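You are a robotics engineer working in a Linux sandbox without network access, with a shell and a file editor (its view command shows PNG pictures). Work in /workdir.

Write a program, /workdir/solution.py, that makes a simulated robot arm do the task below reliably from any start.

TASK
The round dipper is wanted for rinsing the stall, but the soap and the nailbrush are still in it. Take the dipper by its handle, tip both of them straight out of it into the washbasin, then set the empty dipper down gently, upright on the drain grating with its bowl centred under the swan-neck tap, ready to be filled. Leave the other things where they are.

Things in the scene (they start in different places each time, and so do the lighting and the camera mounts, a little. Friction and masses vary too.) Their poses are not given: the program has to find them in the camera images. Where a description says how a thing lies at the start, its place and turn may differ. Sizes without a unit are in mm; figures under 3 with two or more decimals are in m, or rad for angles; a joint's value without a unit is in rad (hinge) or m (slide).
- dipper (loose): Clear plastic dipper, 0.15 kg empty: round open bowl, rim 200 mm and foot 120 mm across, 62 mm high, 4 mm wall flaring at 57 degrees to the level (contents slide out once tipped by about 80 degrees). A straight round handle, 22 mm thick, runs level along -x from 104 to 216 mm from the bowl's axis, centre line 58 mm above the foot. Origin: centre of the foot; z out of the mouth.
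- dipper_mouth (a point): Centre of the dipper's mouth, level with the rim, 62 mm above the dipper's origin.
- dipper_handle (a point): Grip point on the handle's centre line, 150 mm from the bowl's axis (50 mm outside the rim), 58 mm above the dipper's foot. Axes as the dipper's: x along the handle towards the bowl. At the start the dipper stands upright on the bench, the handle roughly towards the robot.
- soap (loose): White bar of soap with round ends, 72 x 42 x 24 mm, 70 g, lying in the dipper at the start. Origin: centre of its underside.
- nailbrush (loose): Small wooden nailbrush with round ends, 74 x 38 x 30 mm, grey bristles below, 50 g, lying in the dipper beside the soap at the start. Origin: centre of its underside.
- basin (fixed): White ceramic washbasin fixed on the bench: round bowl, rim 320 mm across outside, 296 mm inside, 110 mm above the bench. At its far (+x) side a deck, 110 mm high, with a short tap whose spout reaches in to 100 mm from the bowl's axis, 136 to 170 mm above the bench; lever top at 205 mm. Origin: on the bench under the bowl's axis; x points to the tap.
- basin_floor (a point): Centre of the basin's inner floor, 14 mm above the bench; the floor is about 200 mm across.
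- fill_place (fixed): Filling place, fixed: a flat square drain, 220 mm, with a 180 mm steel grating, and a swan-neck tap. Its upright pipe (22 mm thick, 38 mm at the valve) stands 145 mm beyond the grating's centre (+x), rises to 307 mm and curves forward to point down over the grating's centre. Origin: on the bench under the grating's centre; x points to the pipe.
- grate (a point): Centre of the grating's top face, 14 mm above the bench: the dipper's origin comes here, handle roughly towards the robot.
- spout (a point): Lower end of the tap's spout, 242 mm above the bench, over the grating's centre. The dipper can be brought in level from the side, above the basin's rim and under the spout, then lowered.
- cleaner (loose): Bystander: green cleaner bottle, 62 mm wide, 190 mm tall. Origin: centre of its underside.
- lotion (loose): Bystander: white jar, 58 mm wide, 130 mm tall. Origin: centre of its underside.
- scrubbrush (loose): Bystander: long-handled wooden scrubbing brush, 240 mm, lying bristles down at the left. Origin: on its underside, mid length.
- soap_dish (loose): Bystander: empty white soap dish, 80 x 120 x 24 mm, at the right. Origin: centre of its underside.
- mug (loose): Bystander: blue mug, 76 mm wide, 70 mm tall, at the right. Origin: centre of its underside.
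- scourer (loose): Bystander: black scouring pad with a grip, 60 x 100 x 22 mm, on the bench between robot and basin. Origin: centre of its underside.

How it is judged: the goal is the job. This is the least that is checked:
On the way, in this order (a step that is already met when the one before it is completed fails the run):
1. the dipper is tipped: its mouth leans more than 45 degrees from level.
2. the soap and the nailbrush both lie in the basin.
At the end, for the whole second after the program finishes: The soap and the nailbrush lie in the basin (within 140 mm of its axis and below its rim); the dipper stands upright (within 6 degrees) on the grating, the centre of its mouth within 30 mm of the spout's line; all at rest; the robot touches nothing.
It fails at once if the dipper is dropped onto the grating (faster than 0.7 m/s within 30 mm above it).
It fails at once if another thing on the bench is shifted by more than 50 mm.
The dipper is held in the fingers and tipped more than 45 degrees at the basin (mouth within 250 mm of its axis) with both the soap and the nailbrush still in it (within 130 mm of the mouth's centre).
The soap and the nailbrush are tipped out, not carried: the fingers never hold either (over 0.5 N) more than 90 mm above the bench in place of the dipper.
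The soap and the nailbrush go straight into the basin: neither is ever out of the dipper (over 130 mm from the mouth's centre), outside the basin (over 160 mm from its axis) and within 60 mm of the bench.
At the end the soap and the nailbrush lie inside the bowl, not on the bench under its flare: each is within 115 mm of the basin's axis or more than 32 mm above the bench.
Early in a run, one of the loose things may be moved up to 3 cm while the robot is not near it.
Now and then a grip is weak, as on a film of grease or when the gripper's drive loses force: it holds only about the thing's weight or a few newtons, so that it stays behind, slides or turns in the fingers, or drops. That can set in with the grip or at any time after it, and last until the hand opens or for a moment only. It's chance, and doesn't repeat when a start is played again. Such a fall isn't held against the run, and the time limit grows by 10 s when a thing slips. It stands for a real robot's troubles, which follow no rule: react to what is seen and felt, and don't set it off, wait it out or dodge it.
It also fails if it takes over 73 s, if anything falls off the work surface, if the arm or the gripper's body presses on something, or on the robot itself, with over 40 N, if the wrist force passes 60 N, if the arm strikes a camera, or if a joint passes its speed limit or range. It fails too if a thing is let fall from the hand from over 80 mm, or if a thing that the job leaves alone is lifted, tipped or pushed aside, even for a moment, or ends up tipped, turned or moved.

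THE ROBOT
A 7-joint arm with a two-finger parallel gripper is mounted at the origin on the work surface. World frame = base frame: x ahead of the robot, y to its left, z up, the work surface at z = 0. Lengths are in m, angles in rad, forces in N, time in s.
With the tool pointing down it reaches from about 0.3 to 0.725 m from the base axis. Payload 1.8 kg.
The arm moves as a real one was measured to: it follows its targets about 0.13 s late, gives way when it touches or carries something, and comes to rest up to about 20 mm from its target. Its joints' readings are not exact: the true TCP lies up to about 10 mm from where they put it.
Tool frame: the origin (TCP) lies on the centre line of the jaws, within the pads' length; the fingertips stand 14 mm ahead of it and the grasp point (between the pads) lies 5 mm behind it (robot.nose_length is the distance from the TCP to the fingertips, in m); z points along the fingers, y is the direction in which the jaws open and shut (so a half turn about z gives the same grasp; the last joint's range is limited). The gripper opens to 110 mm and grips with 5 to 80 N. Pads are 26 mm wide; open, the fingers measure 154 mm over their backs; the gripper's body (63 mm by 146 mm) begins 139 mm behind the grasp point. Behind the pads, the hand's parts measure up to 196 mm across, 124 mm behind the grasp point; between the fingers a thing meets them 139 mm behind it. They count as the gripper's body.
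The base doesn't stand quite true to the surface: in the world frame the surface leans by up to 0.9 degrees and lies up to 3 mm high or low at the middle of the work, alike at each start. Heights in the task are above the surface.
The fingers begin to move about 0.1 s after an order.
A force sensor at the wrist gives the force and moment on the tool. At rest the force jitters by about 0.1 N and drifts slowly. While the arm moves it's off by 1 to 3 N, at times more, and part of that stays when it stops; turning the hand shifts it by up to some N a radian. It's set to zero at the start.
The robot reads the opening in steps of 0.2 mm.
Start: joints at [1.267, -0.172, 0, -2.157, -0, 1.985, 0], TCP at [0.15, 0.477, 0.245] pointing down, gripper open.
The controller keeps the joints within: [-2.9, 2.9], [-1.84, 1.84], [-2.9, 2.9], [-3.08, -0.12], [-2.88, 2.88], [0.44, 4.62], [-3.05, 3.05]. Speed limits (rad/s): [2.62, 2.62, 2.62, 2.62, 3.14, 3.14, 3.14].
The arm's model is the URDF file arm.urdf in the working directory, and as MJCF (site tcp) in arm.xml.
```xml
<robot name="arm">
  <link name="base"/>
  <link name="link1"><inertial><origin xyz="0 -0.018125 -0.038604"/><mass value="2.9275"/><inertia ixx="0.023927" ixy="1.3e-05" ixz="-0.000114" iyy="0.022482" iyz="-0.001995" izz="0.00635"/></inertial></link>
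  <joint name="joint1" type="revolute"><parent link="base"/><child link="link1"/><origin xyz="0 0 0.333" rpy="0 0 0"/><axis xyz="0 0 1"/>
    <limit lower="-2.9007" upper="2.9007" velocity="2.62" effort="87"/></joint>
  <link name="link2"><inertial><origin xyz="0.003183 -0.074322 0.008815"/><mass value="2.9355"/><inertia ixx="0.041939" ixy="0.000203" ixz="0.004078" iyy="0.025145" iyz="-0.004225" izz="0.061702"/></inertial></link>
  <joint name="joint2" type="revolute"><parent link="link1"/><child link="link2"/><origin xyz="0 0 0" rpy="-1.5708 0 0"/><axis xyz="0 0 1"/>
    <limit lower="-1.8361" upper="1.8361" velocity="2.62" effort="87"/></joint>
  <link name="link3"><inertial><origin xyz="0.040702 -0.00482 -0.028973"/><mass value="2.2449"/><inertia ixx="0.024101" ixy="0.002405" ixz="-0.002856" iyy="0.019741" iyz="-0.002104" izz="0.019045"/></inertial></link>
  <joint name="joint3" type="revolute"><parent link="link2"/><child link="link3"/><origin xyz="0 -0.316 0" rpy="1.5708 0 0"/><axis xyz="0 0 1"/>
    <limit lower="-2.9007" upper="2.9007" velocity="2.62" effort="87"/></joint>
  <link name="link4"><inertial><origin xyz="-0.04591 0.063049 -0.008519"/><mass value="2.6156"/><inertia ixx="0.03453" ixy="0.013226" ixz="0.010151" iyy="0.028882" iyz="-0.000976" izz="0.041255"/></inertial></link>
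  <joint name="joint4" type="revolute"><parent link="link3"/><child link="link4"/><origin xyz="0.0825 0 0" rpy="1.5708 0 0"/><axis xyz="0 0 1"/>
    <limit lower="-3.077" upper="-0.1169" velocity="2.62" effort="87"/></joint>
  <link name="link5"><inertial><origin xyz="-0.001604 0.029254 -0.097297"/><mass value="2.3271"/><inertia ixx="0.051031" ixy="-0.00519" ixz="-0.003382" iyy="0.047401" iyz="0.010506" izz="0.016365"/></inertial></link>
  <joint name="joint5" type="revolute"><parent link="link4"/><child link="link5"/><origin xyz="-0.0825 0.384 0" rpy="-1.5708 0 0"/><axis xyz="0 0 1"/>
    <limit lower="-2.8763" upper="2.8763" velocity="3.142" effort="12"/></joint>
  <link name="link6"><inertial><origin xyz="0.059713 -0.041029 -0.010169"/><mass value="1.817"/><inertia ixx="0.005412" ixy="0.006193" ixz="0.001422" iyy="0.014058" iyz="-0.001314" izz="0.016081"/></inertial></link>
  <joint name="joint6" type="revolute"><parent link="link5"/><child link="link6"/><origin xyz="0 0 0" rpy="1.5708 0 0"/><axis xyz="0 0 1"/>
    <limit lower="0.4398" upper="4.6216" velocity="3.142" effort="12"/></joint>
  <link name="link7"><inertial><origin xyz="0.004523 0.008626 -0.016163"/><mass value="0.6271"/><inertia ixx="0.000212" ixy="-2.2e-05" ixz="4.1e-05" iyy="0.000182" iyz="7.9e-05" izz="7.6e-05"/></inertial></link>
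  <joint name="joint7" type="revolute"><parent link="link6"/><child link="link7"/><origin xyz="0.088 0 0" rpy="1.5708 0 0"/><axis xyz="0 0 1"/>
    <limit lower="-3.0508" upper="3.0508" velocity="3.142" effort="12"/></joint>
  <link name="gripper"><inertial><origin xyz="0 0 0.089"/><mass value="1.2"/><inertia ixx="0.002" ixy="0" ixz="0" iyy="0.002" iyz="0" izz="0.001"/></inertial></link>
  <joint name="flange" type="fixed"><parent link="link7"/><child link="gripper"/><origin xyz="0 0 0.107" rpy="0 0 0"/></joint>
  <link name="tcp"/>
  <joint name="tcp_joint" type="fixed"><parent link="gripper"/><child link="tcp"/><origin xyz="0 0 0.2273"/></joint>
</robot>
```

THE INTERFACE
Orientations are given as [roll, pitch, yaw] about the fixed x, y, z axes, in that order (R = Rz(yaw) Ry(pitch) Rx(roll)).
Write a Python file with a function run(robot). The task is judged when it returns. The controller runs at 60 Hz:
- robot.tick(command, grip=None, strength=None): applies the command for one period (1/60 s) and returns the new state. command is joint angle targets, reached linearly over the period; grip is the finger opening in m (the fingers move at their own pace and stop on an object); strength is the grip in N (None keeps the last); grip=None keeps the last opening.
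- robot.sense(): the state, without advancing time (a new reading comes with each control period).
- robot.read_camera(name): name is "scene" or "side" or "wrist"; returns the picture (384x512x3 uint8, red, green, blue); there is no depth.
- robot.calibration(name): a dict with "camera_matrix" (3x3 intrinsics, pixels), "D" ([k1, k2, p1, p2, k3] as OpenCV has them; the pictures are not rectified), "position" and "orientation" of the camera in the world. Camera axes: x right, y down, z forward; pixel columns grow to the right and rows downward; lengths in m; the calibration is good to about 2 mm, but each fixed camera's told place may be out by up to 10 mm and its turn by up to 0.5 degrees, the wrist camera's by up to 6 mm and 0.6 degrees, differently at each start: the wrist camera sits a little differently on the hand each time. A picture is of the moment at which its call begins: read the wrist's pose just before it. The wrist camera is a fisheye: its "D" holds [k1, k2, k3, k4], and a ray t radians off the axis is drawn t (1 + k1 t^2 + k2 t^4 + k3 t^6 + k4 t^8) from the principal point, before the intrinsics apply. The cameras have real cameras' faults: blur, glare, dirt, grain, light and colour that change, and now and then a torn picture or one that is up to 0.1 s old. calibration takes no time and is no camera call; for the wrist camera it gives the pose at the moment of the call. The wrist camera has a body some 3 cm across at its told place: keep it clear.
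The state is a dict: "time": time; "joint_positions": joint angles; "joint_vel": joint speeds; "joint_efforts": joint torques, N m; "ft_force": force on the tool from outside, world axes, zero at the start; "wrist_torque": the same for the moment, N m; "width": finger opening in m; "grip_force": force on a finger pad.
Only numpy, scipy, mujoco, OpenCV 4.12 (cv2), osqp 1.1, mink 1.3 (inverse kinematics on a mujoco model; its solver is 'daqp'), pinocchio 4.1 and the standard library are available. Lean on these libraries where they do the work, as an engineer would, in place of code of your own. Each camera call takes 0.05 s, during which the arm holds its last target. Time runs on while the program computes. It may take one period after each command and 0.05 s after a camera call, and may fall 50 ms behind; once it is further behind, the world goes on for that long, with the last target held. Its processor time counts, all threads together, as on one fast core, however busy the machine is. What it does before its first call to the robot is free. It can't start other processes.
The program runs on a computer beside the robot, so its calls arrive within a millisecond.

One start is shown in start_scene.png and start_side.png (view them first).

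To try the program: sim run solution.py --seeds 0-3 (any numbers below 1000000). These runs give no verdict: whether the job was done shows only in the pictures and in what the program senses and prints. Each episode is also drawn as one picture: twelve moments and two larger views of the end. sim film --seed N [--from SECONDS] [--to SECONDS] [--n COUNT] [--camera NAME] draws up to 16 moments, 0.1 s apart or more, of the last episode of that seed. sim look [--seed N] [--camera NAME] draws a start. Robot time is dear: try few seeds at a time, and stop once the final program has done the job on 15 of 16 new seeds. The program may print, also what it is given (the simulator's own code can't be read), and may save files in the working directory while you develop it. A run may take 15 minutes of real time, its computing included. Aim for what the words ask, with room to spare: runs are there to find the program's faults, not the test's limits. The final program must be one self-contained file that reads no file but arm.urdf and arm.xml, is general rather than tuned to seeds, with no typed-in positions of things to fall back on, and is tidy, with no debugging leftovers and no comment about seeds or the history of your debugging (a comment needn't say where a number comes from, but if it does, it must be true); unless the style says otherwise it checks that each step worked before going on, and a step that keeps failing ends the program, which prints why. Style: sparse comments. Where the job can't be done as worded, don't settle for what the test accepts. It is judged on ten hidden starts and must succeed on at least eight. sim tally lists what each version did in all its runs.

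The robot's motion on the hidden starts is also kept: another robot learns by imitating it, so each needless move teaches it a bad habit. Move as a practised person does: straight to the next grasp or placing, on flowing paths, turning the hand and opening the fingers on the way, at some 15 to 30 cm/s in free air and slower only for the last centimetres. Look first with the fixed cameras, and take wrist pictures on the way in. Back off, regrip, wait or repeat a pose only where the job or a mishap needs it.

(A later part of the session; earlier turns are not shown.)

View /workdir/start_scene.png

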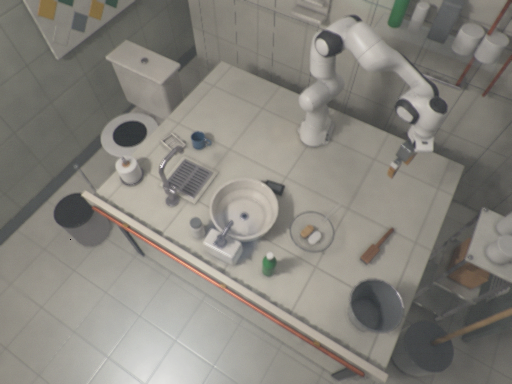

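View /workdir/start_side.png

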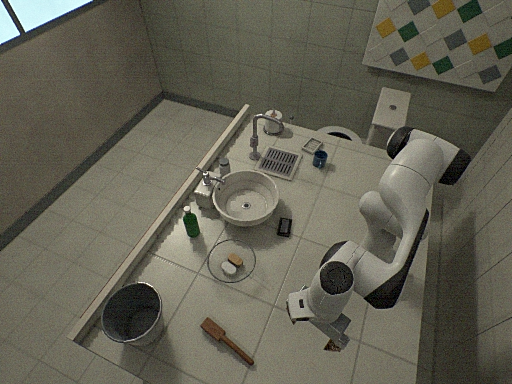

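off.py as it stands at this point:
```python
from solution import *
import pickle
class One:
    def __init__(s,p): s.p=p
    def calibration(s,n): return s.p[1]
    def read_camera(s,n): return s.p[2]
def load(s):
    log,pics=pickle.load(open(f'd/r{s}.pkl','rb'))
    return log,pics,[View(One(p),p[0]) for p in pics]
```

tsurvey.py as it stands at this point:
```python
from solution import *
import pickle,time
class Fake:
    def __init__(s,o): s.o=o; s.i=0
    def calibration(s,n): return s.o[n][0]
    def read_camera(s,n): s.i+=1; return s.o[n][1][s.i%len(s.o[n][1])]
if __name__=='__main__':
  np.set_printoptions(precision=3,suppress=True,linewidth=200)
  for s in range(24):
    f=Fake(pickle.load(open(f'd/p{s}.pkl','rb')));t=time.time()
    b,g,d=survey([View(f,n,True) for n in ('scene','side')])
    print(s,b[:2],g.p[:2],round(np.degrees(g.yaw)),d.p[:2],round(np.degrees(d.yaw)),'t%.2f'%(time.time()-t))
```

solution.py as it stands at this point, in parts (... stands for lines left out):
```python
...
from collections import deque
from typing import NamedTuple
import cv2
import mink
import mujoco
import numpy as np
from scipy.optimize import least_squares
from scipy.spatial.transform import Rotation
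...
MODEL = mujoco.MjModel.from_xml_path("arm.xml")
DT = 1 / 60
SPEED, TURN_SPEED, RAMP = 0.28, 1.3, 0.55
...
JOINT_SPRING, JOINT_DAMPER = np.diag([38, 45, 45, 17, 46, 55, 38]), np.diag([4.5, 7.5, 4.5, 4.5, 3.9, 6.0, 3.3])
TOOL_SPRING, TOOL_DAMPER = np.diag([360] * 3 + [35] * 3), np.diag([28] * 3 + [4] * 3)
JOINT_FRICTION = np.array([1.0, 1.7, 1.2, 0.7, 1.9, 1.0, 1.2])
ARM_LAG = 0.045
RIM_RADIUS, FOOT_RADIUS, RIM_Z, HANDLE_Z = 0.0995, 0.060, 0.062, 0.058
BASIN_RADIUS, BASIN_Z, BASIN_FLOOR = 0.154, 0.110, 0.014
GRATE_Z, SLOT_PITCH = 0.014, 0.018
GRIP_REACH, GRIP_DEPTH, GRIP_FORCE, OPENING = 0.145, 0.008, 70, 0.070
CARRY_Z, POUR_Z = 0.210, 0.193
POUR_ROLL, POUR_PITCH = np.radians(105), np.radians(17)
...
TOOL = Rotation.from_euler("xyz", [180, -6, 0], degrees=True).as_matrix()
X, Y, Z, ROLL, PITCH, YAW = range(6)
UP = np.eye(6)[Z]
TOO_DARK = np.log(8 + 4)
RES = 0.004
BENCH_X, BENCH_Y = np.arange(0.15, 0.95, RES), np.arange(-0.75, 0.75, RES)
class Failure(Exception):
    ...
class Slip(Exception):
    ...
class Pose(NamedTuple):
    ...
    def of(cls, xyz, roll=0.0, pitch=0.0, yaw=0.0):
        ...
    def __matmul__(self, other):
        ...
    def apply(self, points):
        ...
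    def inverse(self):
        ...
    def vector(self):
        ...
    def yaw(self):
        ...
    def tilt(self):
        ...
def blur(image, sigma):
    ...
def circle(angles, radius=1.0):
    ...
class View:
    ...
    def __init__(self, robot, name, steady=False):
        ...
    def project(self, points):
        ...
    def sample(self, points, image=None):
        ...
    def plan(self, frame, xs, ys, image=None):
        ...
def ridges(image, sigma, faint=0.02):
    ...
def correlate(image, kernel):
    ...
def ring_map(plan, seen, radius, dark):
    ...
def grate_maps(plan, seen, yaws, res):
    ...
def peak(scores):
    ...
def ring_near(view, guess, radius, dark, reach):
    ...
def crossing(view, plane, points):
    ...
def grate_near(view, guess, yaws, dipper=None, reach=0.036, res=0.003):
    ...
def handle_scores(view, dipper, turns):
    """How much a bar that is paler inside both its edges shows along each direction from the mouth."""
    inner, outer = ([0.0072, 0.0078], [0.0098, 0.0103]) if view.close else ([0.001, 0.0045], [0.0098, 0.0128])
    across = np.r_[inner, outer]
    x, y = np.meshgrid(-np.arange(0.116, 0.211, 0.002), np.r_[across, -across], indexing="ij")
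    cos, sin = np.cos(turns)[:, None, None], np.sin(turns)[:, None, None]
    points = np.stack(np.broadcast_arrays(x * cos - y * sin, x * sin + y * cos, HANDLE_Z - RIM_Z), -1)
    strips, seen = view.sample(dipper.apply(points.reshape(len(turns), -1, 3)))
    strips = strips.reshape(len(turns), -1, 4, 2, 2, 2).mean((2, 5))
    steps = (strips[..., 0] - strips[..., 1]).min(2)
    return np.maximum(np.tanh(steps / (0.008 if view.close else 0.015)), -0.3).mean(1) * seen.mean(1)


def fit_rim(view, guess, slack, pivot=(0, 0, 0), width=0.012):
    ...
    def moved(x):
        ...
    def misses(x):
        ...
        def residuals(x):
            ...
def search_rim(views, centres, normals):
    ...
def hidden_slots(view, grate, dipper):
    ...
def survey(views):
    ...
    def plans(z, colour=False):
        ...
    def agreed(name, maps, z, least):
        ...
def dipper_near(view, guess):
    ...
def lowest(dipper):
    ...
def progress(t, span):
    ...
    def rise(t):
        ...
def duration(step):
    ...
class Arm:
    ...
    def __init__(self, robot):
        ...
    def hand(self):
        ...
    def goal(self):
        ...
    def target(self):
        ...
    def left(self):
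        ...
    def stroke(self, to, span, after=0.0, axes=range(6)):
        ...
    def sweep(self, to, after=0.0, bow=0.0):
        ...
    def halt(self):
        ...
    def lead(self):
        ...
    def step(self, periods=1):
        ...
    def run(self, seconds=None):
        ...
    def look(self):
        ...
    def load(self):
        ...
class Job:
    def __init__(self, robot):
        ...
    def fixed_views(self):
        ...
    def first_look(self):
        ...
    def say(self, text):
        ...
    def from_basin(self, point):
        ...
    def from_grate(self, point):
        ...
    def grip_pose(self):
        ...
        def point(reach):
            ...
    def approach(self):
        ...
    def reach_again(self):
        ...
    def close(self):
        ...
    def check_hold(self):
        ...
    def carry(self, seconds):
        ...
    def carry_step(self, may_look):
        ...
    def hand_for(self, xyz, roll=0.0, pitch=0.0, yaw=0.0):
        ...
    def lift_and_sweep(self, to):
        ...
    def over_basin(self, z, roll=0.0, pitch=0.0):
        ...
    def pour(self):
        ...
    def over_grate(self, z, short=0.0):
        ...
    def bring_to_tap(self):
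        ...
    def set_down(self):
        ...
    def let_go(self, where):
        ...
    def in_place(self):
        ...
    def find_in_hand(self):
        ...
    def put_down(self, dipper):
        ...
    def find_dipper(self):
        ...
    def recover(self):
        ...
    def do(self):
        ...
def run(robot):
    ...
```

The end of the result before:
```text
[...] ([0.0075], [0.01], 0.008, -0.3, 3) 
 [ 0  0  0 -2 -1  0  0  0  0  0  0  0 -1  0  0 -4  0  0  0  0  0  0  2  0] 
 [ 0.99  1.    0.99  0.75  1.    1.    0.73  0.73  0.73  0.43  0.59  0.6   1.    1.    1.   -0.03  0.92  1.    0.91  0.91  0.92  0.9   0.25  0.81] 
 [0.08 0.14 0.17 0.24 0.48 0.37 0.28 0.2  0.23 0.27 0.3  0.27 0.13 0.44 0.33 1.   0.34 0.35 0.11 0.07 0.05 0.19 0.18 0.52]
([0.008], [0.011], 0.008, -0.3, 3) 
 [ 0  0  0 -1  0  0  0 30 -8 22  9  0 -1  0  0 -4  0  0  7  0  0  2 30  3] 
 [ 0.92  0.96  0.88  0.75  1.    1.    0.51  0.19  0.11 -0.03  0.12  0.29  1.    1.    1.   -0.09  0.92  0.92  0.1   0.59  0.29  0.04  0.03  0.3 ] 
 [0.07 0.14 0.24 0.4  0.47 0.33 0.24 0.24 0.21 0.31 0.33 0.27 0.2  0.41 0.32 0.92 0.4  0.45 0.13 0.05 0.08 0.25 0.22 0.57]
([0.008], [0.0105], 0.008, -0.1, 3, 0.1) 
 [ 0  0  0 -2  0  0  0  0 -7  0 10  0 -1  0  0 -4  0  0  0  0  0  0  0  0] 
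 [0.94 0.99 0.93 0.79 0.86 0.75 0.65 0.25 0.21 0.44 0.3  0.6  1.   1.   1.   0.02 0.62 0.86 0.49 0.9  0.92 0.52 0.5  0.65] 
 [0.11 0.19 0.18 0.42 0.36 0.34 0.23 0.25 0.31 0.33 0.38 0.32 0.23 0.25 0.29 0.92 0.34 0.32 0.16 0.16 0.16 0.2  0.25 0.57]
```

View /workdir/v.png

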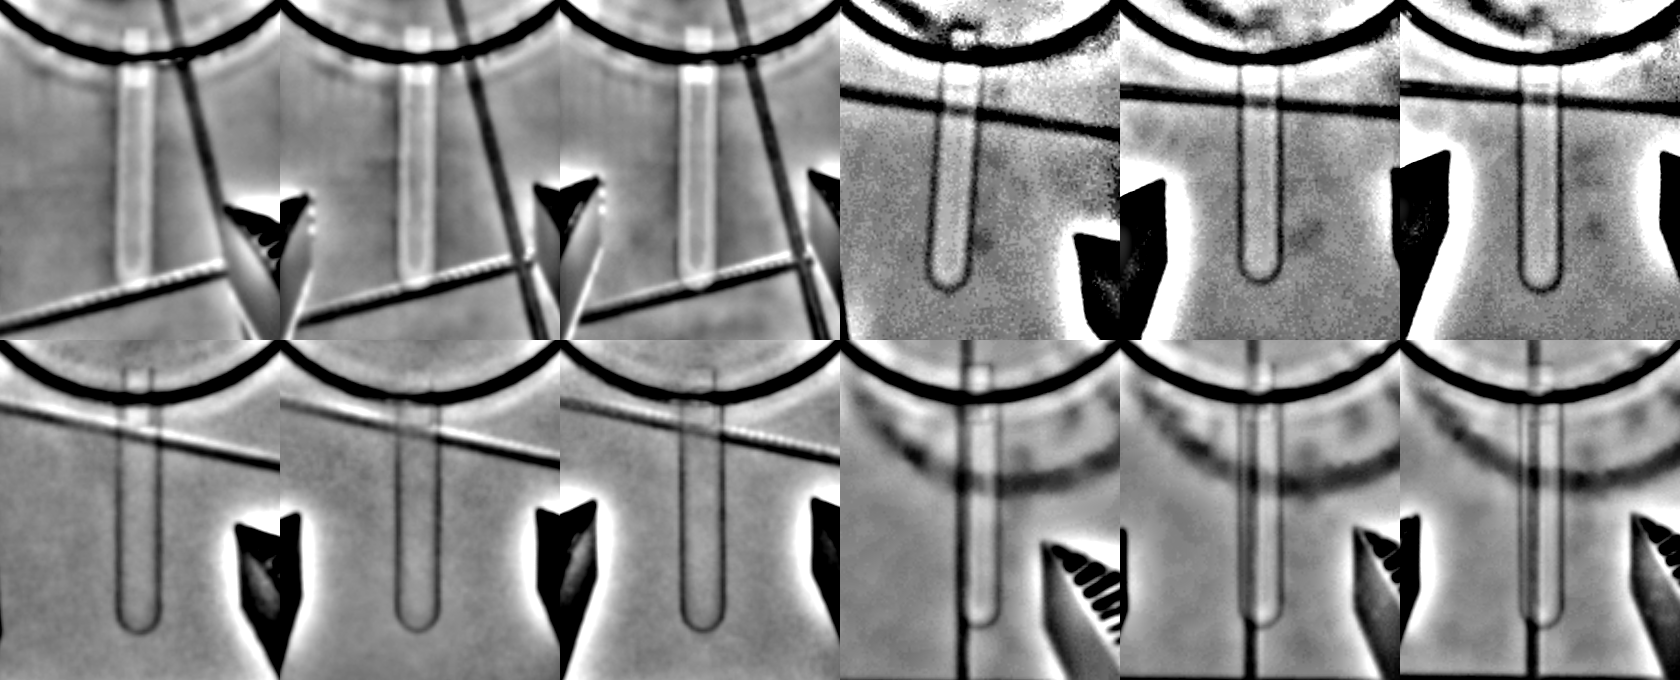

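```bash
cd /workdir; python - <<'E'
s=open('solution.py').read()
s=s.replace("([0.0065, 0.008], [0.0095, 0.011]) if view.close","([0.0072, 0.0078], [0.0098, 0.0103]) if view.close").replace("-1, 6, 2, 2, 2)","-1, 4, 2, 2, 2)")
open('solution.py','w').write(s)
E
cat > tg.py <<'E'
from off import *
from tsurvey import Fake
np.set_printoptions(precision=2,suppress=True,linewidth=220)
def gm(plan, seen, yaws, res, miss, anti, wf, free, norm):
    fine = plan - blur(plan, 0.006 / res)
    fine *= seen / np.sqrt(blur(fine * fine, 0.012 / res) + norm ** 2)
    edges = seen * np.tanh(abs(cv2.Sobel(blur(plan, 0.002 / res), -1, 0, 1)) / (60 * res))
    n = int(0.13 / res)
    i, j = np.mgrid[-n:n + 1, -n:n + 1] * res
    maps = []
    for yaw in yaws:
        x, y = abs(i * np.cos(yaw) + j * np.sin(yaw)), abs(j * np.cos(yaw) - i * np.sin(yaw))
        columns = np.clip((0.033 - abs(y - 0.043)) / res + 0.5, 0, 1)
        wave = -np.cos(2 * np.pi * x / SLOT_PITCH); rows=wave* (x < 4.5 * SLOT_PITCH)
        N=abs(rows * columns).sum()
        slots = rows * (1.5 * columns - 0.5) * (y < 0.105) / N
        slots-= anti*wave*(x>4.5*SLOT_PITCH)*(x<5.5*SLOT_PITCH)*(columns-2.75*(1-columns))*(y<.09)/N
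        frame = sum(np.exp(-((x - half) / 0.004) ** 2) * (y < half) for half in (0.09, 0.11))*(1-free*columns)
        expected = correlate(seen.astype(np.float32), abs(rows * columns) / N)
        maps.append(correlate(fine, slots) + correlate(edges, wf * frame / frame.sum()) - miss * expected)
    return np.array(maps)
def handof(v):
    h=v.pose@Pose.of([.075,-.001,-.206+.008],*np.radians([-12.98,0,90])).inverse();return Pose(h.p,h.R@TOOL.T)
D=[];ims=[]
for s,g,gy in ((0,[.509,.486],.05),(1,[.545,.371],0),(3,[.549,.451],-.05),(4,[.535,.406],-.05),(5,[.495,-.387],-.1),(6,[.613,-.334],-.05),(7,[.570,.332],.05)):
    log,pics,V=load(s);g=np.r_[g,.014];n=0
    for v in V[6:]:
        if not v.close: continue
        h=handof(v)
        if np.linalg.norm(h.apply([.145,0,0])[:2]-g[:2])<.05 and h.p[2]>.16:
            d,sh=fit_rim(v,h@Pose.of([.147,0,.004]),[.01,.01,.01,0,0],width=.02)
            if sh<.5: continue
            grid=np.arange(-.161,.161,.003);plan,seen=v.plan(Pose.of(g),grid,grid)
            pts=g+np.stack(np.broadcast_arrays(grid[:,None],grid,0),-1)
            D.append((s,plan,seen&(abs(crossing(v,d,pts)-RIM_RADIUS)>.005),gy));n+=1
            if n==2:
                a=np.arange(.14,-.14,-.0007);im=v.plan(Pose.of(g,yaw=gy),a,a)[0];im=np.clip((im-im.mean())/im.std()*50+128,0,255);im[int(.23/.0007),::8]=255;ims.append(im)
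ims.append(ims[0]*0);cv2.imwrite('v.png',np.vstack([np.hstack(ims[:4]),np.hstack(ims[4:])]).astype(np.uint8))
print([d[0] for d in D])
for a in ((.5,0,.5,0,.01),(.3,0,.5,0,.01),(.3,0,.5,1,.01),(.3,1,.5,0,.01),(.3,1,.5,1,.01),(.4,.5,.5,1,.01),(.4,0,1,1,.01),(.4,0,0,1,.01),(.4,0,.5,1,.04),(.4,1,.5,1,.04),(.4,0,.25,1,.04)):
    o=[]
    for s,plan,seen,gy in D:
        S=gm(plan,seen,gy+np.radians([-2,0,2]),.003,*a).max(0)[:,abs(grid)<.03].max(1)
        o.append(S[abs(grid)<.008].max()-S[(abs(grid)>.011)&(abs(grid)<.04)].max())
    print(a,(100*np.array(o)).round().astype(int))
E
python tg.py
```

View /workdir/v.png

```text
[0, 0, 0, 1, 1, 1, 3, 3, 3, 4, 4, 4, 5, 5, 5, 5, 6, 6, 6, 6, 7, 7, 7, 7]
(0.5, 0, 0.5, 0, 0.01) [ -1   0   3   0  -1   0   3  -2  -2   5   5   2   7   5   6   2  -3  -7  -6 -11   2   1   1  -2]
(0.3, 0, 0.5, 0, 0.01) [ 0  1  4  2  1  0  4 -1 -1  7  7  4  6  6  6  3  0 -3 -1 -6  5  3  3 -2]
(0.3, 0, 0.5, 1, 0.01) [ 0  1  4  3  1 -2  2 -2  0  4  6  8  0 -1  2  0  4  3 -1  0  2 -2  1 -4]
(0.3, 1, 0.5, 0, 0.01) [-2 -1  3  8  4  0  3  3  4  9 10 12  6  4  5  3  4  0  0 -5  3  1  4  0]
(0.3, 1, 0.5, 1, 0.01) [-2 -1  3  2  0 -2  0  1  4  3  7  9  0 -2  1  0  4  2  2  1  0 -4  2 -2]
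(0.4, 0.5, 0.5, 1, 0.01) [-1  0  3  4  1 -1  2  0  3  5  7  9  1 -1  3  1  5  4  2  0  2 -1  2 -2]
(0.4, 0, 1, 1, 0.01) [ 2  1  6  2 -1 -7  6 -4 -1  5 12 11  1 -1  5  0  4  6 -2 -4  5 -1  2 -6]
(0.4, 0, 0, 1, 0.01) [-3 -3  1  3  4  3  0  0  1  3  3  4  2  1  1  2  2  2  3  0  0  0  1  0]
(0.4, 0, 0.5, 1, 0.04) [ 0  0  3  4  1 -2  3 -1  1  5  7  8  1  0  3  1  3  4  0 -1  3  0  2 -3]
(0.4, 1, 0.5, 1, 0.04) [-2 -1  2  4  1 -3  2  2  5  5  8 10  1 -1  2  1  5  3  3  0  1 -2  3  0]
(0.4, 0, 0.25, 1, 0.04) [-2 -1  2  4  2  1  1  0  1  4  5  6  1  1  2  1  2  3  2  0  2  0  2 -1]
```

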